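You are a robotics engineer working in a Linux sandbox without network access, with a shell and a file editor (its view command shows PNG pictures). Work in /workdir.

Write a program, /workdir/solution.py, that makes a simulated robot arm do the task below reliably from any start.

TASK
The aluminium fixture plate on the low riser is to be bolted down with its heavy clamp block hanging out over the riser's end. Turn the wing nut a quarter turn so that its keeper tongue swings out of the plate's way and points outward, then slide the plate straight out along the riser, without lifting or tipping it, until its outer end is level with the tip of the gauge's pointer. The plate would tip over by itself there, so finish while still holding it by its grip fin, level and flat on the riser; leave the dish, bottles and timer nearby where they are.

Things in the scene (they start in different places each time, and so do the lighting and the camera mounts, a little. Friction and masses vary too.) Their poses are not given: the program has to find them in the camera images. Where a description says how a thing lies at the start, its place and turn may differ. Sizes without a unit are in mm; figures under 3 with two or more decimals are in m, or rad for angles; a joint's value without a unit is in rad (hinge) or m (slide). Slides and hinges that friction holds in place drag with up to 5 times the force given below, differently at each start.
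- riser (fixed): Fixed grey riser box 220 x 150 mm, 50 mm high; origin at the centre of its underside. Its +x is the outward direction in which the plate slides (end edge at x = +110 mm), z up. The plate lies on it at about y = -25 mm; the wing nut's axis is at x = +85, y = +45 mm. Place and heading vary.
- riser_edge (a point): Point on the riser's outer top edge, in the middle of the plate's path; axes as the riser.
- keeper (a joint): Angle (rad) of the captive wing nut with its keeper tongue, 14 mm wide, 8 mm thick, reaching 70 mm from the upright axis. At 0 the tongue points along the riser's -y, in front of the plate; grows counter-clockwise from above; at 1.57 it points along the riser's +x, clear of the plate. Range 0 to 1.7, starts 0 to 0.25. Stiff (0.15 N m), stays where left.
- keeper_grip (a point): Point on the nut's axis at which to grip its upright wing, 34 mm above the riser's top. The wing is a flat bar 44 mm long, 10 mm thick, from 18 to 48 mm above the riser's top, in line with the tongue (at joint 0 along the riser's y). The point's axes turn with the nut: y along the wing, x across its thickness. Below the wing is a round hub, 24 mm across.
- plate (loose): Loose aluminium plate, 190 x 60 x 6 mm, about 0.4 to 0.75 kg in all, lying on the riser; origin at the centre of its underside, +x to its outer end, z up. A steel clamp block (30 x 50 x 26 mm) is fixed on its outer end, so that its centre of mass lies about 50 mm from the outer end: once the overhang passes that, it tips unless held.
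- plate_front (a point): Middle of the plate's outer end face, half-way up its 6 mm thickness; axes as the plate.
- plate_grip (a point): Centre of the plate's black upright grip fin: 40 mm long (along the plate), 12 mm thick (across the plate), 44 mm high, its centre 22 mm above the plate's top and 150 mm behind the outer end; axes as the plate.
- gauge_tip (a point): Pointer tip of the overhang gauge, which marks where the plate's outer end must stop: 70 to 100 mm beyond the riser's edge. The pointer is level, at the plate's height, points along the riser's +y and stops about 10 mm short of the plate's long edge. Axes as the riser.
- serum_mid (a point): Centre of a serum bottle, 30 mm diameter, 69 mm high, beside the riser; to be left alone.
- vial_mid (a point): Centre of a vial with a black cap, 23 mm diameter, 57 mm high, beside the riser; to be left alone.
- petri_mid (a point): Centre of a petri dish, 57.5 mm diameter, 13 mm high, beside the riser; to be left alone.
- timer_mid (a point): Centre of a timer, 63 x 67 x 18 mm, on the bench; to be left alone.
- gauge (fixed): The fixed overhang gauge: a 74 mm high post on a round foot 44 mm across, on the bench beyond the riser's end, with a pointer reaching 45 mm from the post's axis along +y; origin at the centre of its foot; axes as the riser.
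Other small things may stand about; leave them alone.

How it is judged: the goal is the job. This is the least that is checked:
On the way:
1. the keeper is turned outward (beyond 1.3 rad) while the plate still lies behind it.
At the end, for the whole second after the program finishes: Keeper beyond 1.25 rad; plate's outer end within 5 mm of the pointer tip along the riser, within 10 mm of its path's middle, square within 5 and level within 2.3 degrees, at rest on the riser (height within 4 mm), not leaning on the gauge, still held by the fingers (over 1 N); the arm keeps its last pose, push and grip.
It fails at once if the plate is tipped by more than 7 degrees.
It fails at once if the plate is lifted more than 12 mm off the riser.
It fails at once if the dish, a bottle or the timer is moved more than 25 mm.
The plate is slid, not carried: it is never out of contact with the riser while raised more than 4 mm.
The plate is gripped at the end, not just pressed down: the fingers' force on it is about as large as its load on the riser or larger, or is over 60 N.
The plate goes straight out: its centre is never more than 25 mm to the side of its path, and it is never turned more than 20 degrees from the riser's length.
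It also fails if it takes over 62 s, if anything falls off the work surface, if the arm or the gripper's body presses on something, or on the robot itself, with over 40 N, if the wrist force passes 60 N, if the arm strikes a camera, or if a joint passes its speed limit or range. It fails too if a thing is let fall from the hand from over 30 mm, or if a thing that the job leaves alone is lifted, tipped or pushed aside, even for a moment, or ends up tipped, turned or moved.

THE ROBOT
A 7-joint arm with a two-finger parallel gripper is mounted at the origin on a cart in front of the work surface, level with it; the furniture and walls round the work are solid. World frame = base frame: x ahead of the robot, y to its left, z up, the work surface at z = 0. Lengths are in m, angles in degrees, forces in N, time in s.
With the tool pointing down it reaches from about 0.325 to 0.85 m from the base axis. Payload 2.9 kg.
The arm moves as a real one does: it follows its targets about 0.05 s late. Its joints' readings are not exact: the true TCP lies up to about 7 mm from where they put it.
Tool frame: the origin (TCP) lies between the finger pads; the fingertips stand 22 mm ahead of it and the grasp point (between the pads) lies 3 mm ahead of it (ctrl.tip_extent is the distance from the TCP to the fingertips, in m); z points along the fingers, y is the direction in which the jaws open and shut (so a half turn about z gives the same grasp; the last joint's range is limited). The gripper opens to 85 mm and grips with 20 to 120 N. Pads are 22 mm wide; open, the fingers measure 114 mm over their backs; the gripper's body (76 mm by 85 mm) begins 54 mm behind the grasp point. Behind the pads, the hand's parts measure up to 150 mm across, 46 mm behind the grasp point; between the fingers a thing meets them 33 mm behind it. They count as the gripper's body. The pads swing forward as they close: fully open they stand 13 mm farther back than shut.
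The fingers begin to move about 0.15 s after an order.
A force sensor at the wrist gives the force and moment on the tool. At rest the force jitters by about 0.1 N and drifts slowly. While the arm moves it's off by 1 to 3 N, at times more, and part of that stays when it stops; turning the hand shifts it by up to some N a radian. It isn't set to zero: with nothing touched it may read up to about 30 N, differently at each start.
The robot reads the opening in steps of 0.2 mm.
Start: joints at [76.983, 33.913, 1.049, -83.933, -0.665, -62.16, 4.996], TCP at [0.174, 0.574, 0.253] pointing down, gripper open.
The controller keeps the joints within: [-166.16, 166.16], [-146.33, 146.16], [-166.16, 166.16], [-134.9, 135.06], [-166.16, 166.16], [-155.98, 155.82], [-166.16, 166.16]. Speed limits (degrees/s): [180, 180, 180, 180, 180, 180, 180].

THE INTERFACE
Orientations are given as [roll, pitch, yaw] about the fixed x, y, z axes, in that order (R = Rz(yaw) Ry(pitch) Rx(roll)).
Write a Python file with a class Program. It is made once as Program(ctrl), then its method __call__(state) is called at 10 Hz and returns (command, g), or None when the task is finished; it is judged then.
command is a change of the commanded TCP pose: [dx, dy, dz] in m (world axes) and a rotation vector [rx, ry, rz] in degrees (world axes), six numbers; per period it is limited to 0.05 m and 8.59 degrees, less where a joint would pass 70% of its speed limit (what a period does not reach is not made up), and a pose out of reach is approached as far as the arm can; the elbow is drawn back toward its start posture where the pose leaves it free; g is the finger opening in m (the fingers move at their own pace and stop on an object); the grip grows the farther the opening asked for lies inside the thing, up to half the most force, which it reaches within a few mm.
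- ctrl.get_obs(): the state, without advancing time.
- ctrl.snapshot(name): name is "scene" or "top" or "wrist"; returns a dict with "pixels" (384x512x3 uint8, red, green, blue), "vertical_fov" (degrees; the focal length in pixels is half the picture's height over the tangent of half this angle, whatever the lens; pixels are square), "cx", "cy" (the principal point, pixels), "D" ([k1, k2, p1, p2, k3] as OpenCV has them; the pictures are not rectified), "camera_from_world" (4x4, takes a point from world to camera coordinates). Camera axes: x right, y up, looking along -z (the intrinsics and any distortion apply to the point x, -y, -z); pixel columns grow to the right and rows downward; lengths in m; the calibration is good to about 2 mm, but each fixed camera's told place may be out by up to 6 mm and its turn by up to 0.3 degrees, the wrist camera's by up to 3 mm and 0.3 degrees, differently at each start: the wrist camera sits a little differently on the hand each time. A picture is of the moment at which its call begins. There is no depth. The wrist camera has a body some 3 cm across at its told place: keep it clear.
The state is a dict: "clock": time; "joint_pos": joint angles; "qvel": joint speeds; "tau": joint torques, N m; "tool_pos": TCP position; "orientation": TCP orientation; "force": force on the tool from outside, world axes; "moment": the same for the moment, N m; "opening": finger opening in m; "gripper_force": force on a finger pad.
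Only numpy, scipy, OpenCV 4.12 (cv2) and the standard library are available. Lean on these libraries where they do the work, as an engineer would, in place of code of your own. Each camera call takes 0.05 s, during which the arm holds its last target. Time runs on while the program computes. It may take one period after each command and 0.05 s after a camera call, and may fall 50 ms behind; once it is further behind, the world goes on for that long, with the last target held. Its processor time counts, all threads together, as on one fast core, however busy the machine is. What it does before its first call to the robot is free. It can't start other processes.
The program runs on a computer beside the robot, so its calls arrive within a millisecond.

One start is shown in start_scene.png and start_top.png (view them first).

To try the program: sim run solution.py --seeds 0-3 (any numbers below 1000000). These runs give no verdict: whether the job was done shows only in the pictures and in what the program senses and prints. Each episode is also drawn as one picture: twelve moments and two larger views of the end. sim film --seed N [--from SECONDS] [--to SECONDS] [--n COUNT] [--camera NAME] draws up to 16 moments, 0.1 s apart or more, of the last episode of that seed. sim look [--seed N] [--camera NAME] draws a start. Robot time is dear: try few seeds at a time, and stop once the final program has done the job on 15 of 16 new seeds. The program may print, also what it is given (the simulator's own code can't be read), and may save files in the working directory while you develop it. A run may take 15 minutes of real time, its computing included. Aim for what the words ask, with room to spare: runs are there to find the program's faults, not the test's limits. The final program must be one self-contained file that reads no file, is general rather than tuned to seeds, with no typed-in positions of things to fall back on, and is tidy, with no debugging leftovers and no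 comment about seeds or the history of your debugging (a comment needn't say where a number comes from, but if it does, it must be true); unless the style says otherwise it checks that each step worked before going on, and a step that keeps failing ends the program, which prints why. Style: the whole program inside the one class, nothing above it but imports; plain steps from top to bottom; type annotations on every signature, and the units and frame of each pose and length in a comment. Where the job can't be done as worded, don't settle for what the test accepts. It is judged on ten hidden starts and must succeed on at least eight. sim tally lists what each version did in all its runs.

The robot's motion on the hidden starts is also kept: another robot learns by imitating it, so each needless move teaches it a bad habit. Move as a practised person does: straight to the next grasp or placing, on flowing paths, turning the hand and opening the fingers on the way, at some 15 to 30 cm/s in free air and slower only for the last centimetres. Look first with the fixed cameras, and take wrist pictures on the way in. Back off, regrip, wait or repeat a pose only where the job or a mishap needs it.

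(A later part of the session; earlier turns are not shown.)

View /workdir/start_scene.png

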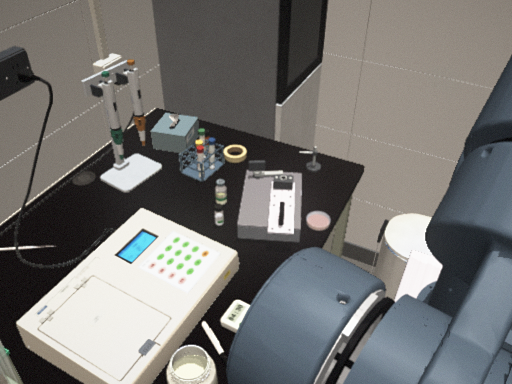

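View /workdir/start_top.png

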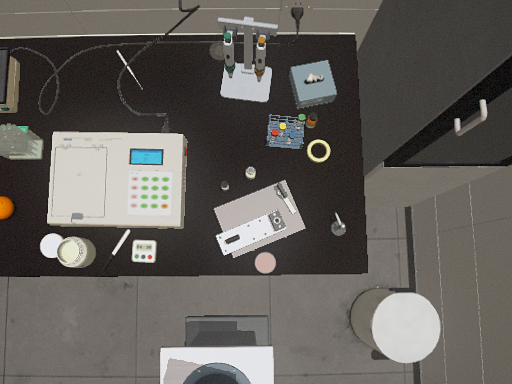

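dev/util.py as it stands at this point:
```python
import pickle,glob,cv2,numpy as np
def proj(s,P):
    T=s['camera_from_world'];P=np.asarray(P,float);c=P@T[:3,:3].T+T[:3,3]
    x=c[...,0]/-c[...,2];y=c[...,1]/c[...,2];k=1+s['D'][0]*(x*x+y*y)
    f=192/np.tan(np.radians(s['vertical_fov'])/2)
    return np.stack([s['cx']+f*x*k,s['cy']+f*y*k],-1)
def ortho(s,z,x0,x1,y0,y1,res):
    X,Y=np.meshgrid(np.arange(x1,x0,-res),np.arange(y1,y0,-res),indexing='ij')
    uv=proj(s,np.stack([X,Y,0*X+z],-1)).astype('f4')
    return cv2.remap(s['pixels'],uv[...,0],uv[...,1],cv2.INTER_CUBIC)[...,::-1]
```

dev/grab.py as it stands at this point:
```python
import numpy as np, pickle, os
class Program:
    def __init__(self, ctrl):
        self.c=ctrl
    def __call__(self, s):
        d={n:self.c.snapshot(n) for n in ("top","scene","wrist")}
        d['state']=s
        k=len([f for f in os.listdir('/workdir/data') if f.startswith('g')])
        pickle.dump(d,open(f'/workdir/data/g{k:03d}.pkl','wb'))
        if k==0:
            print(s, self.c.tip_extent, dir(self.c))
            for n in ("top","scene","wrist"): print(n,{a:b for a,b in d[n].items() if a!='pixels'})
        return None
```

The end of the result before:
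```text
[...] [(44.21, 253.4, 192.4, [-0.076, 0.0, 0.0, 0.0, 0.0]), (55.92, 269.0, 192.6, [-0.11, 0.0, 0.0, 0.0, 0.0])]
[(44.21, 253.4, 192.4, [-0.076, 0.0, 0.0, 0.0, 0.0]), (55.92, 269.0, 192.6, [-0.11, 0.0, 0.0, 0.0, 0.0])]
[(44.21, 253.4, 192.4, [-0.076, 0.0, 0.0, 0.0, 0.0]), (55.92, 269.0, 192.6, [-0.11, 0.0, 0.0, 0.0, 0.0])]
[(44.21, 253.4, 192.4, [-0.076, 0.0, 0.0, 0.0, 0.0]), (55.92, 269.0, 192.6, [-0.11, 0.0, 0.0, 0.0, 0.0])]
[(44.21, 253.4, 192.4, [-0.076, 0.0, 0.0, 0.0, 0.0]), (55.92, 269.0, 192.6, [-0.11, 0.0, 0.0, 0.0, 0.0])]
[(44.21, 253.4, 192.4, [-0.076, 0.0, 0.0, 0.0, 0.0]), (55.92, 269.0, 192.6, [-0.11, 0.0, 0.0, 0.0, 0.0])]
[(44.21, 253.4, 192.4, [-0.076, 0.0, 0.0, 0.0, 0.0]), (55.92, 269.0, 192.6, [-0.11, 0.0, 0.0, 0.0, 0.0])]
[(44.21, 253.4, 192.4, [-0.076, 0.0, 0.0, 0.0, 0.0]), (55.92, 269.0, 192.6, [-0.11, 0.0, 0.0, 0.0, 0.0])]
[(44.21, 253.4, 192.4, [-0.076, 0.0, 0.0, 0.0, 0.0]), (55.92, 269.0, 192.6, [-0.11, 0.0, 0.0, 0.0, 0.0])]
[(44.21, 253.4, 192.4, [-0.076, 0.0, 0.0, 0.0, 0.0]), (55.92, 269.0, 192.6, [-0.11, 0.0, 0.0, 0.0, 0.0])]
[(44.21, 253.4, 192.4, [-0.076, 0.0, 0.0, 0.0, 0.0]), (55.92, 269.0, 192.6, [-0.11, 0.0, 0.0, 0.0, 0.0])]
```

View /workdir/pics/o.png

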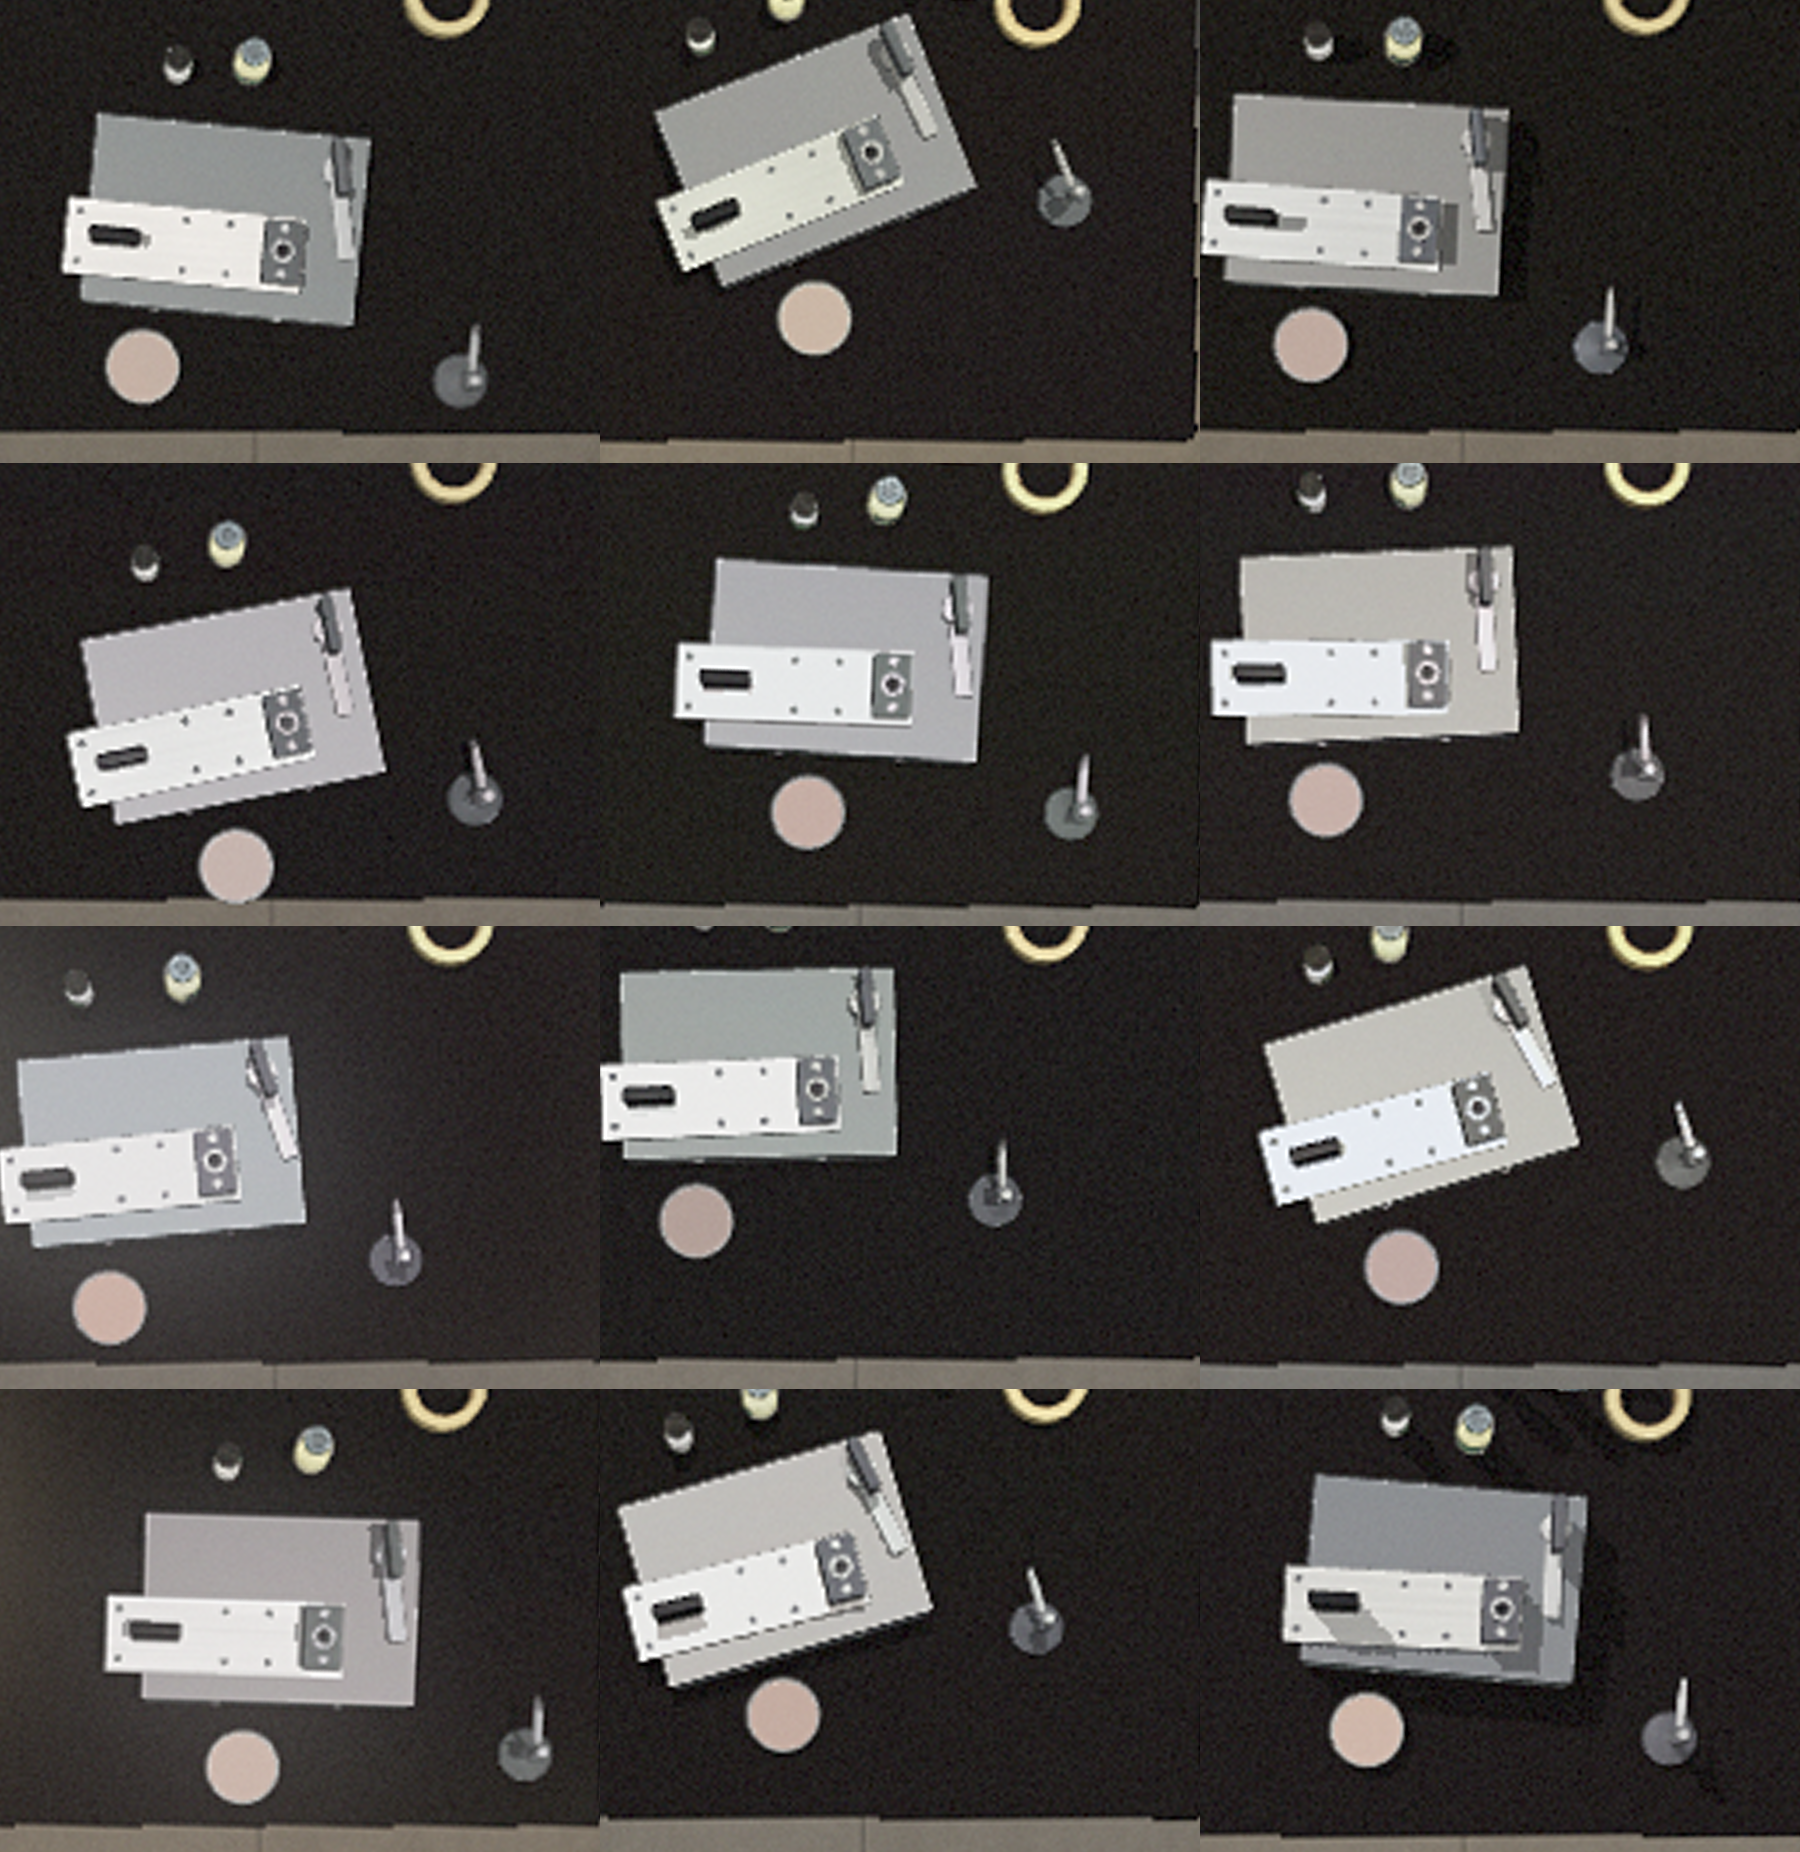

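```bash
cd /workdir; cat > dev/p1.py <<'E'
from util import *
import time
cv2.setNumThreads(1)
def find(s):
    res=.005
    X,Y=np.meshgrid(np.arange(.15,.95,res),np.arange(-.6,.6,res),indexing='ij')
    uv=proj(s,np.stack([X,Y,0*X+.055],-1)).astype('f4')
    g=cv2.GaussianBlur(cv2.cvtColor(s['pixels'],cv2.COLOR_RGB2GRAY).astype('f4'),(0,0),1)
    im=cv2.remap(g,uv[...,0],uv[...,1],cv2.INTER_LINEAR)
    n=32;a,b=np.meshgrid(np.arange(-n,n+1)*res,np.arange(-n,n+1)*res,indexing='ij')
    out=[]
    for h in np.radians(np.arange(-180,180,6)):
        x=a*np.cos(h)+b*np.sin(h);y=-a*np.sin(h)+b*np.cos(h)
        box=lambda cx,cy,lx,ly:(abs(x-cx)<lx/2)&(abs(y-cy)<ly/2)
        t=np.zeros_like(a,'f4');t[box(0,0,.22,.15)]=.65;t[box(-.035,-.025,.19,.06)]=1;t[box(-.09,-.025,.04,.012)]=.1;t[box(.045,-.025,.03,.05)]=.5
        m=box(0,0,.26,.18).astype('f4')
        r=cv2.matchTemplate(im,t,cv2.TM_CCOEFF_NORMED,mask=m);r[~np.isfinite(r)]=0
        _,v,_,(j,i)=cv2.minMaxLoc(r);out.append((v,X[i+n,j+n],Y[i+n,j+n],np.degrees(h)))
    return np.array(out)
for f in sorted(glob.glob('data/g*.pkl')):
    d=pickle.load(open(f,'rb'));t=time.process_time();o=find(d['top']);b=o[o[:,0].argmax()]
    far=o[(np.hypot(*(o[:,1:3]-b[1:3]).T)>.05)|(abs(o[:,3]-b[3])>30)]
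    print(b.round(3),far[far[:,0].argmax()].round(2),round(time.process_time()-t,2))
E
python3 dev/p1.py
```

```text
[  0.938   0.525  -0.12  -96.   ] [ 0.65  0.53 -0.1  84.  ] 0.37
[  0.911   0.58   -0.11  -72.   ] [ 6.40e-01  5.70e-01 -9.00e-02  1.08e+02] 0.26
[ 8.91e-01  5.45e-01 -7.50e-02 -9.60e+01] [ 6.5e-01  5.5e-01 -5.0e-02  8.4e+01] 0.25
[  0.928   0.505  -0.125 -78.   ] [ 6.80e-01  5.00e-01 -1.00e-01  1.02e+02] 0.26
[  0.913   0.54   -0.135 -96.   ] [ 0.67  0.55 -0.11 84.  ] 0.27
[ 9.01e-01  5.55e-01 -8.00e-02 -9.00e+01] [ 6.6e-01  5.6e-01 -6.0e-02  9.6e+01] 0.27
[ 9.17e-01  5.30e-01 -7.00e-02 -8.40e+01] [ 6.9e-01  5.3e-01 -5.0e-02  9.6e+01] 0.27
[ 9.27e-01  5.90e-01 -6.50e-02 -9.00e+01] [ 6.5e-01  5.9e-01 -5.0e-02  9.0e+01] 0.27
[  0.886   0.565  -0.115 -72.   ] [ 6.80e-01  5.60e-01 -1.00e-01  1.08e+02] 0.27
[  0.871   0.52   -0.16  -96.   ] [ 0.63  0.53 -0.13 84.  ] 0.27
[  0.862   0.565  -0.08  -72.   ] [ 7.10e-01  5.60e-01 -6.00e-02  1.08e+02] 0.27
[  0.898   0.545  -0.135 -96.   ] [ 0.65  0.55 -0.12 84.  ] 0.27
```

```bash
cd /workdir; cat > dev/fly.py <<'E'
import numpy as np, pickle, os, cv2
from scipy.spatial.transform import Rotation as R
E
sed -n '2,6p' dev/util.py >> dev/fly.py; sed -n '4,18p' dev/p1.py >> dev/fly.py; cat >> dev/fly.py <<'E'
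class Program:
    def __init__(self, ctrl):
        self.c=ctrl; self.g=self.run(); self.log=[]; self.shots=[]
    def __call__(self, s):
        self.s=s
        r=next(self.g,None)
        self.log.append((s,self.p.copy(),self.R.as_euler('xyz',degrees=True)))
        if r is None:
            k=len([f for f in os.listdir('/workdir/data') if f.startswith('f')])
            pickle.dump((self.log,self.shots,self.top),open(f'/workdir/data/f{k:03d}.pkl','wb'))
        return r
    def go(self,pts,yaw,T,g,every=3):
        P=np.array([self.p]+pts);R0=self.R;dr=(R.from_euler('xyz',[180,0,yaw],degrees=True)*R0.inv()).as_rotvec()
        n=int(T*10)
        for i in range(1,n+1):
            u=i/n;u=u*u*(3-2*u);Q=P
            while len(Q)>1:Q=Q[:-1]*(1-u)+Q[1:]*u
            Rn=R.from_rotvec(dr*min(1,u*1.3))*R0
            c=np.r_[Q[0]-self.p,np.degrees((Rn*self.R.inv()).as_rotvec())];self.p=Q[0];self.R=Rn
            if i%every==0 and i>n*.4*(T>4): self.shots.append((self.c.snapshot('wrist'),self.s))
            yield c,g
    def run(self):
        self.p=self.s['tool_pos'].copy();self.R=R.from_euler('xyz',self.s['orientation'],degrees=True)
        self.top=self.c.snapshot('top');o=find(self.top);_,x,y,h=o[o[:,0].argmax()]
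        Rz=R.from_euler('z',h,degrees=True);W=lambda *p:Rz.apply(p)+[x,y,0]
        yield from self.go([W(-.15,0.02,.33),W(.085,.045,.33),W(.085,.045,.15)],h+97,4.5,.04)
        for i in range(4): yield np.zeros(6),.04
        self.shots.append((self.c.snapshot('wrist'),self.s))
        yield from self.go([W(.085,.045,.15)],h+180,1.6,.04,8)
        yield from self.go([W(-.09,-.025,.15)],h+180,1.5,.04)
        for i in range(4): yield np.zeros(6),.04
        self.shots.append((self.c.snapshot('wrist'),self.s))
        yield from self.go([W(.045,-.025,.14)],h+180,1.2,.012,12)
        self.shots.append((self.c.snapshot('top'),self.s))
        self.shots.append((self.c.snapshot('scene'),self.s))
E
sim run dev/fly.py --seeds 0-1; cat > dev/v.py <<'E'
from util import *
import sys
np.set_printoptions(suppress=True,precision=1,linewidth=200)
log,shots,top=pickle.load(open(sys.argv[1],'rb'))
ims=[s['pixels'][...,::-1].copy() for s,_ in shots]
for im,(s,st) in zip(ims,shots): cv2.putText(im,f"{st['clock']:.2f} z{st['tool_pos'][2]:.3f}",(5,20),0,.6,(0,255,0),1)
while len(ims)%4: ims.append(ims[0]*0)
cv2.imwrite('pics/v.png',np.vstack([np.hstack(ims[i:i+4]) for i in range(0,len(ims),4)]))
for i in range(1,len(log)):
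    s=log[i][0];p,e=log[i-1][1:]
    print(f"{s['clock']:.2f}",p*1e3,(s['tool_pos']-p)*1e3,(s['orientation']-e+180)%360-180,s['force'],s['moment']*10,round(s['opening']*1e3,1),s['joint_pos'].round())
E
python3 dev/v.py data/f000.pkl
```

View /workdir/pics/v.png

```text
seed 0: stopped at 0.05 s: the program stopped with an error, or used up its computing time (0.05 s)
  peaks (forces smoothed over 0.04 s; joint_speed as a share of its limit): {'wrist_N': 0.4, 'joint_speed': 0.0}
  printed:
    Traceback (most recent call last):
      File "/workdir/dev/fly.py", line 28, in __call__
        r=next(self.g,None)
      File "/workdir/dev/fly.py", line 46, in run
        self.top=self.c.snapshot('top');o=find(self.top);_,x,y,h=o[o[:,0].argmax()]
                                                                   ~^^^^^
    TypeError: 'NoneType' object is not subscriptable
seed 1: stopped at 0.05 s: the program stopped with an error, or used up its computing time (0.05 s)
  peaks (forces smoothed over 0.04 s; joint_speed as a share of its limit): {'wrist_N': 0.4, 'joint_speed': 0.0}
  printed:
    Traceback (most recent call last):
      File "/workdir/dev/fly.py", line 28, in __call__
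        r=next(self.g,None)
      File "/workdir/dev/fly.py", line 46, in run
        self.top=self.c.snapshot('top');o=find(self.top);_,x,y,h=o[o[:,0].argmax()]
                                                                   ~^^^^^
    TypeError: 'NoneType' object is not subscriptable
2 run
Traceback (most recent call last):
  File "/workdir/dev/v.py", line 4, in <module>
    log,shots,top=pickle.load(open(sys.argv[1],'rb'))
                              ~~~~^^^^^^^^^^^^^^^^^^
FileNotFoundError: [Errno 2] No such file or directory: 'data/f000.pkl'
```

```text
The path /workdir/pics/v.png does not exist. Please provide a valid path.
```

```bash
cd /workdir; sed -i 's/^class Program:/    return np.array(out)\nclass Program:/' dev/fly.py; sim run dev/fly.py --seeds 0-1;python3 dev/v.py data/f000.pkl
```

View /workdir/pics/v.png

```text
seed 0: ran (12.25 s, 0.25 s of it while the program computed)
  peaks (forces smoothed over 0.04 s; joint_speed as a share of its limit): {'wrist_N': 7.75, 'joint_speed': 0.42}
seed 1: ran (12.24 s, 0.24 s of it while the program computed)
  peaks (forces smoothed over 0.04 s; joint_speed as a share of its limit): {'wrist_N': 7.92, 'joint_speed': 0.42}
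seed 0 drawn, picture: /workdir/pics/film_16_0.png
seed 1 drawn, picture: /workdir/pics/film_16_1.png
2 run
0.40 [173.3 567.8 245.2] [-1.5  2.5 -0.1] [-0.  -0.   0.1] [  3.9   7.6 -12.2] [ 2.  -2.6 -0.9] 85.4 [ 77.  34.   1. -84.  -1. -62.   5.]
0.50 [178.3 560.9 246.3] [-6.1  7.9 -0.5] [-0.  -0.   0.7] [  2.3   9.6 -12.8] [ 3.4 -1.3 -0.8] 79.9 [ 77.  34.   1. -84.  -1. -62.   5.]
0.60 [186.3 549.6 248. ] [-5.8  9.5  2. ] [-0.1 -0.2  0.8] [  2.6   8.4 -12.5] [ 2.5 -2.1 -0.9] 66.3 [ 76.  33.   0. -86.  -0. -62.   4.]
0.70 [197.  534.3 250.4] [-4.8 11.4  5.1] [-0.1 -0.6  0.6] [  2.7   8.3 -12.2] [ 2.4 -2.2 -0.9] 51.6 [ 76.  32.  -0. -87.   0. -61.   3.]
0.80 [210.2 515.4 253.3] [-4.9 13.1  7.1] [-0.1 -0.9  0.6] [  3.    8.6 -13.1] [ 2.2 -2.1 -0.8] 40.2 [ 74.  31.  -1. -89.   1. -61.   2.]
0.90 [225.6 493.2 256.6] [-5.6 14.7  7.5] [-0.1 -0.9  0.7] [  3.    7.3 -12.7] [ 2.2 -2.1 -0.8] 40.0 [ 73.  29.  -2. -91.   1. -60.   1.]
1.00 [242.7 468.1 260.3] [-6.5 16.   7.5] [-0.1 -0.9  0.8] [  4.4   8.5 -13.4] [ 2.1 -2.1 -0.8] 40.0 [ 71.  28.  -4. -92.   2. -60.  -1.]
1.10 [261.2 440.4 264.3] [-7.1 17.2  7.6] [-0.1 -1.   0.9] [  4.3   8.  -12.8] [ 2.1 -2.2 -0.9] 40.0 [ 70.  27.  -5. -94.   2. -59.  -2.]
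1.20 [280.8 410.6 268.5] [-7.6 18.2  7.9] [-0.1 -1.   1. ] [  5.6   9.4 -12.9] [ 1.8 -2.2 -0.8] 40.0 [ 67.  25.  -6. -96.   3. -59.  -4.]
1.30 [301.1 379.1 272.8] [-8.  19.   8.1] [-0.1 -1.   1.1] [  2.7   7.6 -12.7] [ 1.8 -2.3 -0.8] 40.0 [ 65.  24.  -8. -98.   3. -59.  -7.]
1.40 [321.7 346.2 277.1] [-8.2 19.6  8.4] [-0.1 -1.1  1.1] [  4.7   9.8 -13. ] [ 1.7 -2.2 -0.8] 40.0 [ 62.  23.  -9. -99.   4. -58.  -9.]
1.50 [342.5 312.4 281.3] [-8.  20.4  8.6] [-0.1 -1.2  1.2] [  5.6   9.  -12.3] [ 1.5 -2.2 -0.9] 40.0 [  58.   22.  -10. -100.    4.  -58.  -11.]
1.60 [363.  277.9 285.2] [-7.1 21.4  8.8] [-0.1 -1.4  1.2] [  5.2   8.8 -11.4] [ 1.4 -2.2 -0.8] 40.0 [  55.   21.  -12. -100.    5.  -58.  -14.]
1.70 [383.1 243.1 288.9] [-5.3 22.6  9.1] [-0.2 -1.7  1.3] [  5.6   7.7 -12.2] [ 1.3 -2.3 -0.8] 40.0 [  51.   21.  -13. -100.    5.  -58.  -17.]
1.80 [402.5 208.4 292.2] [-5.9 21.3  7.8] [-0.3 -1.7  1.3] [  4.8   8.3 -12.6] [ 1.2 -2.6 -0.9] 40.0 [  47.   20.  -14. -100.    6.  -59.  -19.]
1.90 [421.  174.1 295.1] [-8.9 18.9  7.1] [-0.1 -1.4  1.3] [  6.2   6.2 -13. ] [ 0.7 -2.  -0.8] 40.0 [  43.   21.  -15. -100.    6.  -59.  -22.]
2.00 [438.5 140.4 297.3] [-7.6 19.  11. ] [-0.2 -1.9  1.3] [  6.5   6.4 -11. ] [ 0.8 -2.3 -0.8] 40.0 [ 38.  21. -16. -99.   7. -60. -24.]
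2.10 [454.8 107.6 299. ] [-6.9 18.7 12.1] [-0.3 -2.   1.3] [  6.    6.6 -10.6] [ 0.7 -2.2 -0.8] 40.0 [ 34.  21. -17. -98.   7. -60. -26.]
2.20 [469.9  76.  299.9] [-6.5 18.2 12.2] [-0.3 -1.9  1.3] [  4.9   5.4 -11.8] [ 0.7 -2.3 -0.7] 40.0 [ 30.  22. -17. -97.   7. -61. -28.]
2.30 [483.6  45.7 300.1] [-6.  17.5 12.3] [-0.3 -1.8  1.3] [  6.8   7.5 -10.9] [ 0.6 -2.3 -0.8] 40.0 [ 26.  23. -17. -95.   8. -61. -29.]
2.45 [496.   16.9 299.4] [-6.3 21.4 12.1] [-0.1 -1.7  1.8] [  5.3  16.6 -12.5] [ 8.2 -1.2 -0.5] 40.0 [ 22.  24. -17. -93.   8. -62. -30.]
2.55 [507.1 -10.3 297.9] [-5.4 14.8 13.6] [-0.4 -1.7  1.3] [  6.3   2.6 -12.1] [-2.1 -1.9 -0.9] 40.0 [ 18.  26. -17. -92.   9. -63. -31.]
2.65 [516.8 -35.7 295.6] [-4.4 14.4 13.7] [-0.4 -1.7  1.3] [  7.8   5.1 -12. ] [ 0.2 -2.2 -0.8] 40.0 [ 15.  27. -17. -90.   9. -63. -31.]
2.80 [525.3 -59.2 292.3] [-4.6 16.9 13.4] [-0.2 -1.5  1.8] [  7.8  12.7 -13.1] [ 6.2 -1.9 -0.5] 40.0 [ 12.  28. -17. -89.   9. -63. -31.]
2.90 [532.5 -80.8 288.2] [-3.9 11.5 15. ] [-0.4 -1.5  1.4] [  7.7   1.9 -11.7] [-1.4 -1.9 -0.8] 40.0 [  9.  29. -17. -87.   9. -63. -30.]
3.00 [ 538.7 -100.5  283.1] [-3.1 10.7 15.1] [-0.4 -1.5  1.3] [  6.8   2.5 -11.1] [ 0.1 -2.3 -0.7] 40.0 [  6.  31. -17. -86.  10. -63. -29.]
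3.15 [ 543.8 -118.3  277.3] [-2.4 13.5 14.5] [-0.2 -1.3  1.6] [  8.1   9.3 -11.7] [ 3.7 -2.2 -0.5] 40.0 [  4.  32. -17. -85.  10. -63. -28.]
3.25 [ 548.  -134.2  270.7] [-2.7 11.5 15.4] [-0.1 -1.2  1.4] [  7.6   2.5 -12.1] [-1.1 -1.9 -0.7] 40.0 [  2.  33. -16. -84.  10. -63. -27.]
3.35 [ 551.4 -148.2  263.3] [-4.5 11.2 15.3] [ 0.  -0.7  1.4] [  7.2   2.6 -11.7] [-0.1 -2.  -0.6] 40.0 [  0.  34. -16. -83.  10. -63. -25.]
3.50 [ 554.  -160.4  255.4] [-1.8 12.2 13.7] [ 0.1 -0.7  1.4] [  8.4   7.2 -12.3] [ 2.2 -2.1 -0.6] 40.0 [ -1.  35. -16. -83.  10. -63. -24.]
3.60 [ 556.1 -170.8  246.8] [ 0.4  9.6 14.5] [-0.  -1.   1.3] [  7.    2.9 -13.7] [-1.  -1.9 -0.7] 40.0 [ -2.  36. -15. -82.  11. -62. -22.]
3.70 [ 557.6 -179.7  237.9] [ 0.8  8.4 13. ] [ 0.  -0.9 -0.2] [  7.8   2.8 -11.7] [-0.3 -2.  -0.7] 40.0 [ -4.  37. -15. -82.  11. -61. -21.]
3.85 [ 558.7 -187.   228.6] [ 3.2 10.3 13.1] [ 0.3 -1.1 -0.3] [  8.7   5.4 -10.9] [ 1.3 -2.  -0.6] 40.0 [ -5.  38. -14. -82.  11. -60. -22.]
3.95 [ 559.5 -193.   219.2] [ 5.8  7.3 15.7] [ 0.  -1.5 -0.2] [  7.3   3.4 -13. ] [-0.6 -1.3 -0.7] 40.0 [ -6.  39. -13. -82.  10. -59. -22.]
4.05 [ 560.1 -197.8  209.7] [ 6.1  5.9 15.7] [-0.1 -1.5 -0.1] [  8.4   3.4 -11.3] [-0.1 -2.  -0.6] 40.0 [ -7.  39. -13. -82.  10. -58. -23.]
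4.20 [ 560.4 -201.5  200.4] [ 3.1  6.4 13.4] [ 0.  -1.  -0.1] [  8.2   4.1 -10.6] [ 0.7 -1.8 -0.7] 40.0 [ -8.  40. -12. -83.  10. -57. -23.]
4.30 [ 560.6 -204.2  191.4] [ 3.7  5.  13.9] [-0.1 -1.2 -0.1] [  8.1   2.8 -11.9] [-0.5 -1.9 -0.6] 40.0 [ -8.  40. -11. -83.   9. -56. -23.]
4.40 [ 560.8 -206.2  182.9] [ 2.7  5.  12.7] [-0.  -1.  -0.1] [  7.1   4.  -12. ] [-0.1 -1.9 -0.7] 40.0 [ -9.  41. -11. -84.   9. -55. -23.]
4.55 [ 560.8 -207.6  175. ] [ 2.1  5.  12.1] [-0.  -0.9 -0. ] [  8.3   4.8 -11.8] [ 0.3 -1.9 -0.6] 40.0 [ -9.  41. -10. -84.   9. -54. -23.]
4.65 [ 560.9 -208.4  167.9] [ 3.   4.1 12.5] [-0.1 -1.1  0. ] [  8.4   3.3 -12.8] [-0.3 -1.9 -0.6] 40.0 [-10.  42. -10. -85.   9. -53. -23.]
4.75 [ 560.9 -208.9  161.8] [ 2.2  4.5 11.2] [-0.  -1.   0.1] [  7.5   2.9 -11.7] [-0.1 -2.  -0.6] 40.0 [-10.  42. -10. -85.   8. -52. -23.]
4.90 [ 560.9 -209.1  156.8] [ 2.   4.3 10.6] [-0.  -0.9  0. ] [  8.1   3.6 -11.5] [ 0.1 -1.9 -0.6] 40.0 [-10.  43.  -9. -86.   8. -52. -23.]
5.00 [ 560.9 -209.2  153.1] [ 2.6  3.8 10.5] [-0.1 -1.   0. ] [  8.3   3.1 -12.4] [-0.1 -1.9 -0.7] 40.0 [-10.  43.  -9. -86.   8. -51. -23.]
5.10 [ 560.9 -209.2  150.8] [2.1 4.3 9.3] [-0. -1.  0.] [  7.3   3.8 -12.8] [ 0.  -1.9 -0.6] 40.0 [-11.  43.  -8. -86.   8. -51. -23.]
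5.25 [ 560.9 -209.2  150. ] [2.1 4.1 8.6] [-0.  -0.9 -0. ] [  7.8   3.1 -11.7] [-0.  -2.  -0.6] 40.0 [-11.  43.  -8. -86.   7. -50. -22.]
5.35 [ 560.9 -209.2  150. ] [1.9 4.  7.1] [-0.  -0.9 -0. ] [  7.9   3.7 -12. ] [-0.1 -1.9 -0.6] 40.0 [-11.  43.  -8. -87.   7. -50. -22.]
5.45 [ 560.9 -209.2  150. ] [1.4 4.3 6.2] [ 0.  -0.7 -0. ] [  7.8   3.6 -12. ] [-0.1 -2.  -0.6] 40.0 [-11.  43.  -8. -87.   7. -50. -22.]
5.55 [ 560.9 -209.2  150. ] [1.  4.3 5. ] [ 0.  -0.6 -0. ] [  7.9   3.7 -11.9] [-0.  -2.  -0.6] 40.0 [-11.  43.  -7. -87.   7. -50. -22.]
5.65 [ 560.9 -209.2  150. ] [0.7 4.4 4.1] [ 0.  -0.6 -0. ] [  7.7   3.6 -12.2] [-0.1 -2.1 -0.6] 40.0 [-11.  43.  -7. -87.   6. -50. -22.]
5.80 [ 560.9 -209.2  150. ] [1.4 4.3 5.9] [ 0.  -0.7 -0.8] [  8.4   3.7 -12. ] [ 0.1 -2.1 -0.6] 40.0 [-12.  43.  -7. -87.   6. -50. -22.]
5.90 [ 560.9 -209.2  150. ] [1.9 4.1 7.1] [-0.  -0.8 -1.8] [  8.    3.  -11.5] [-0.  -2.1 -0.7] 40.0 [-12.  42.  -6. -87.   5. -50. -24.]
6.00 [ 560.9 -209.2  150. ] [2.  4.2 7.5] [-0.  -0.9 -2.7] [  8.7   4.9 -11.6] [ 0.2 -2.1 -0.6] 40.0 [-13.  42.  -5. -88.   4. -50. -27.]
6.10 [ 560.9 -209.2  150. ] [2.  4.2 7.6] [-0.  -0.9 -3.5] [  8.    5.3 -11.8] [ 0.4 -2.2 -0.7] 40.0 [-14.  41.  -3. -88.   3. -50. -33.]
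6.20 [ 560.9 -209.2  150. ] [2.  4.1 7.7] [-0.  -0.9 -4.1] [  7.    5.2 -11.8] [ 0.5 -2.3 -0.8] 40.0 [-15.  40.  -1. -89.   2. -50. -39.]
6.30 [ 560.9 -209.2  150. ] [1.9 3.9 7.9] [-0.  -0.9 -4.8] [  5.9   4.7 -12.1] [ 0.7 -2.3 -0.8] 40.0 [-17.  40.   1. -90.  -0. -50. -46.]
6.40 [ 560.9 -209.2  150. ] [1.9 3.8 8.1] [-0.  -0.9 -6. ] [  6.1   6.5 -13.1] [ 0.9 -2.3 -0.8] 40.0 [-18.  39.   3. -91.  -2. -49. -53.]
6.55 [ 560.9 -209.2  150. ] [2.3 3.8 8.6] [-0.1 -1.  -7.4] [  5.    6.5 -12.3] [ 1.6 -2.7 -0.8] 40.0 [-19.  39.   5. -91.  -3. -49. -61.]
6.65 [ 560.9 -209.2  150. ] [2.  3.3 7.8] [-0.1 -0.9 -9. ] [  5.9   6.7 -12.7] [ 1.1 -2.  -0.8] 40.0 [-21.  38.   7. -92.  -5. -49. -68.]
6.75 [ 560.9 -209.2  150. ] [2.9 3.6 8.1] [ -0.2  -1.  -10.1] [  4.8   7.3 -12.1] [ 1.7 -2.2 -0.8] 40.0 [-22.  38.   9. -93.  -6. -49. -76.]
6.85 [ 560.9 -209.2  150. ] [3.5 3.1 8.3] [ -0.3  -1.  -10.7] [  5.    7.5 -11.1] [ 1.7 -2.  -0.8] 40.0 [-23.  38.  11. -93.  -7. -49. -83.]
6.95 [ 560.9 -209.2  150. ] [3.7 2.6 8.5] [-0.4 -0.9 -6.6] [  2.7   6.7 -11.9] [ 0.9 -1.4 -0.8] 40.0 [-24.  37.  12. -94.  -8. -50. -87.]
7.05 [ 560.9 -209.2  150. ] [3.5 2.8 8.6] [-0.4 -0.9 -6.1] [  4.1   7.9 -11.9] [ 2.3 -2.3 -0.9] 40.0 [-24.  37.  12. -94.  -8. -49. -87.]
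7.15 [ 560.9 -209.2  150. ] [0.7 0.9 8.9] [-0.3 -0.8 -6.4] [  3.4   7.8 -11.8] [ 1.5 -1.7 -0.8] 40.0 [-24.  37.  11. -94.  -8. -49. -87.]
7.25 [ 560.9 -209.2  150. ] [ 1.7  1.9 10.2] [-0.4 -0.9 -6.4] [  3.7   8.1 -12.8] [ 1.9 -2.2 -0.8] 40.0 [-23.  37.  11. -93.  -7. -50. -88.]
7.40 [ 560.9 -209.2  150. ] [ 3.3  3.  11.9] [-0.5 -0.9 -6.3] [  3.5   7.8 -11.7] [ 1.7 -2.  -0.8] 40.0 [-23.  37.  10. -93.  -7. -50. -88.]
7.50 [ 560.2 -206.9  150. ] [ 3.   1.8 10.3] [-0.3 -0.9 -6.4] [  3.5   7.5 -12.2] [ 1.5 -2.1 -0.8] 40.0 [-22.  38.  10. -93.  -7. -50. -88.]
7.60 [ 558.4 -200.4  150. ] [ 4.2 -1.   9.7] [-0.1 -0.9 -6.4] [  3.3   7.4 -12.9] [ 1.3 -1.9 -0.8] 40.0 [-22.  38.   9. -93.  -6. -50. -88.]
7.75 [ 555.5 -190.4  150. ] [ 4.  -2.4  7.6] [ 0.3 -0.9 -6.3] [  2.9   6.1 -11.3] [ 0.2 -2.4 -0.9] 40.0 [-21.  38.   9. -93.  -6. -50. -88.]
7.85 [ 551.9 -177.4  150. ] [ 1.6 -2.3  3. ] [ 0.7 -1.  -6.4] [  4.2   8.  -12.8] [ 1.7 -2.2 -0.9] 40.0 [-19.  37.   8. -95.  -5. -49. -87.]
7.95 [ 547.6 -162.2  150. ] [ 2.4 -2.5  4.3] [ 0.5 -1.  -6.3] [  3.2   7.9 -11.9] [ 1.6 -2.2 -0.8] 40.0 [-18.  37.   7. -96.  -5. -48. -86.]
8.10 [ 542.8 -145.4  150. ] [ 5.  -5.6  8.3] [ 0.  -0.9 -6.4] [  4.7   4.2 -11.3] [-1.1 -3.  -0.9] 40.0 [-16.  36.   7. -97.  -4. -47. -85.]
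8.20 [ 537.8 -127.6  150. ] [ 4.7 -5.4  8. ] [ 0.1 -0.9 -6.4] [  2.9   9.2 -11.7] [ 2.3 -2.5 -0.8] 40.0 [-14.  35.   6. -99.  -4. -46. -84.]
8.30 [ 532.6 -109.5  150. ] [ 4.3 -4.9  8. ] [ 0.1 -1.  -6.3] [  4.3   7.1 -12.2] [ 1.7 -2.1 -0.8] 40.0 [ -11.   34.    5. -100.   -3.  -45.  -83.]
8.45 [527.6 -91.7 150. ] [ 5.5 -7.1  8.9] [-0.1 -0.9 -6.5] [  3.6   3.3 -11.6] [-1.5 -3.  -0.9] 40.0 [  -9.   34.    5. -101.   -3.  -45.  -81.]
8.55 [522.9 -74.9 150. ] [ 5.  -5.1  8.3] [-0.  -0.9 -6.4] [  4.6   8.4 -12.4] [ 2.9 -2.6 -0.8] 40.0 [  -7.   33.    4. -103.   -2.  -44.  -80.]
8.65 [518.5 -59.7 150. ] [ 4.2 -3.8  8.3] [ 0.  -0.9 -6.4] [  3.3   5.8 -13.6] [ 1.9 -1.9 -0.8] 40.0 [  -5.   33.    4. -104.   -2.  -43.  -78.]
8.80 [514.9 -46.7 150. ] [ 4.9 -4.5  9. ] [-0.1 -0.9 -6.5] [  5.    4.7 -12.4] [-0.9 -2.9 -0.9] 40.0 [  -3.   33.    3. -104.   -1.  -43.  -77.]
8.90 [512.  -36.7 150. ] [ 3.8 -1.1  8.4] [-0.  -1.  -6.4] [  4.    8.5 -12.3] [ 2.8 -2.4 -0.8] 40.0 [  -2.   32.    3. -105.   -1.  -43.  -76.]
9.00 [510.2 -30.2 150. ] [2.8 1.9 8.3] [ 0.  -1.  -6.3] [  3.2   7.9 -11.7] [ 2.3 -1.9 -0.8] 40.0 [  -0.   32.    2. -105.   -1.  -42.  -76.]
9.15 [509.5 -27.9 150. ] [2.6 3.  8.7] [-0.1 -1.  -6.3] [  4.3   7.1 -12.1] [ 1.3 -2.4 -0.8] 40.0 [   0.   32.    2. -105.   -0.  -42.  -75.]
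9.25 [509.5 -27.9 150. ] [2.1 4.2 9.2] [-0.1 -1.  -6.4] [  4.1   8.5 -11.8] [ 2.3 -2.5 -0.8] 40.0 [   1.   32.    2. -105.   -0.  -42.  -75.]
9.35 [509.5 -27.9 150. ] [1.  3.5 9.1] [-0.  -1.  -6.5] [  3.7   7.7 -12.5] [ 1.6 -2.1 -0.8] 40.0 [   1.   32.    2. -105.    0.  -42.  -75.]
9.45 [509.5 -27.9 150. ] [0.6 3.6 9.5] [-0.1 -1.  -6.5] [  3.7   7.9 -12. ] [ 1.7 -2.1 -0.8] 40.0 [   1.   32.    1. -105.    0.  -42.  -76.]
9.55 [509.5 -27.9 150. ] [-0.1  3.7  9.6] [-0.1 -1.  -6.4] [  3.7   7.8 -12.4] [ 1.8 -2.1 -0.8] 40.0 [   1.   32.    1. -105.    0.  -42.  -76.]
9.70 [509.3 -30.5 149.8] [ 2.1  6.1 10.8] [-0.3 -1.  -6.3] [  3.8   8.  -12. ] [ 1.9 -2.2 -0.8] 40.0 [   1.   32.    1. -105.    1.  -42.  -76.]
9.80 [508.5 -37.8 149.3] [ 3.1 11.7 10.4] [-0.2 -1.  -5.9] [  3.5   9.2 -12.2] [ 2.6 -2.1 -0.8] 34.1 [   1.   32.    1. -105.    1.  -42.  -77.]
9.90 [507.3 -48.9 148.4] [ 2.8 14.2  9.5] [-0.1 -1.  -5.8] [  2.7   9.4 -12.9] [ 2.5 -2.1 -0.9] 19.2 [   0.   32.    1. -105.    1.  -42.  -78.]
10.00 [505.9 -62.7 147.4] [ 2.2 13.5  9. ] [ 0.1 -0.9 -6. ] [  3.5   9.6 -12.9] [ 2.1 -2.2 -0.9] 12.0 [  -1.   33.    0. -105.    1.  -42.  -80.]
10.10 [504.2 -78.4 146.2] [ 1.8 12.7  9. ] [ 0.1 -0.9 -6.2] [  4.4   8.  -12.5] [ 1.9 -2.1 -0.8] 12.0 [  -3.   33.    0. -105.    1.  -42.  -81.]
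10.20 [502.5 -95.  145. ] [ 1.6 12.7  9. ] [ 0.2 -0.9 -6.2] [  3.1   9.1 -12.9] [ 1.8 -2.1 -0.8] 12.0 [  -5.   33.    0. -105.    1.  -42.  -83.]
10.30 [ 500.7 -111.6  143.8] [ 1.5 12.4  9. ] [ 0.2 -0.9 -6.3] [  3.6   7.3 -11.7] [ 1.8 -2.1 -0.8] 12.0 [  -7.   33.   -0. -105.    1.  -42.  -85.]
10.40 [ 499.1 -127.3  142.6] [ 1.6 11.7  8.9] [ 0.1 -0.9 -6.3] [  2.8   8.3 -11.8] [ 1.7 -2.1 -0.8] 12.0 [  -8.   34.   -0. -104.    1.  -42.  -87.]
10.50 [ 497.6 -141.2  141.6] [ 1.9 10.4  8.7] [ 0.1 -0.9 -6.4] [  3.7   7.1 -11.2] [ 1.5 -2.  -0.8] 12.0 [ -10.   34.   -0. -104.    2.  -42.  -89.]
10.60 [ 496.5 -152.2  140.7] [2.4 8.6 8.6] [-0.  -0.9 -6.4] [  4.    6.9 -12.2] [ 1.5 -2.  -0.8] 12.0 [ -11.   34.   -0. -103.    2.  -42.  -90.]
10.70 [ 495.7 -159.5  140.2] [2.9 6.3 8.4] [-0.1 -0.9 -6.4] [  4.3   6.7 -11.4] [ 1.3 -1.9 -0.9] 12.0 [ -12.   35.   -0. -103.    2.  -42.  -91.]
10.85 [ 495.4 -162.1  140. ] [3.2 5.1 8.2] [-0.2 -1.  -6.3] [  3.1   8.1 -12.7] [ 2.4 -1.9 -0.8] 12.0 [ -13.   35.   -0. -103.    2.  -42.  -92.]
```

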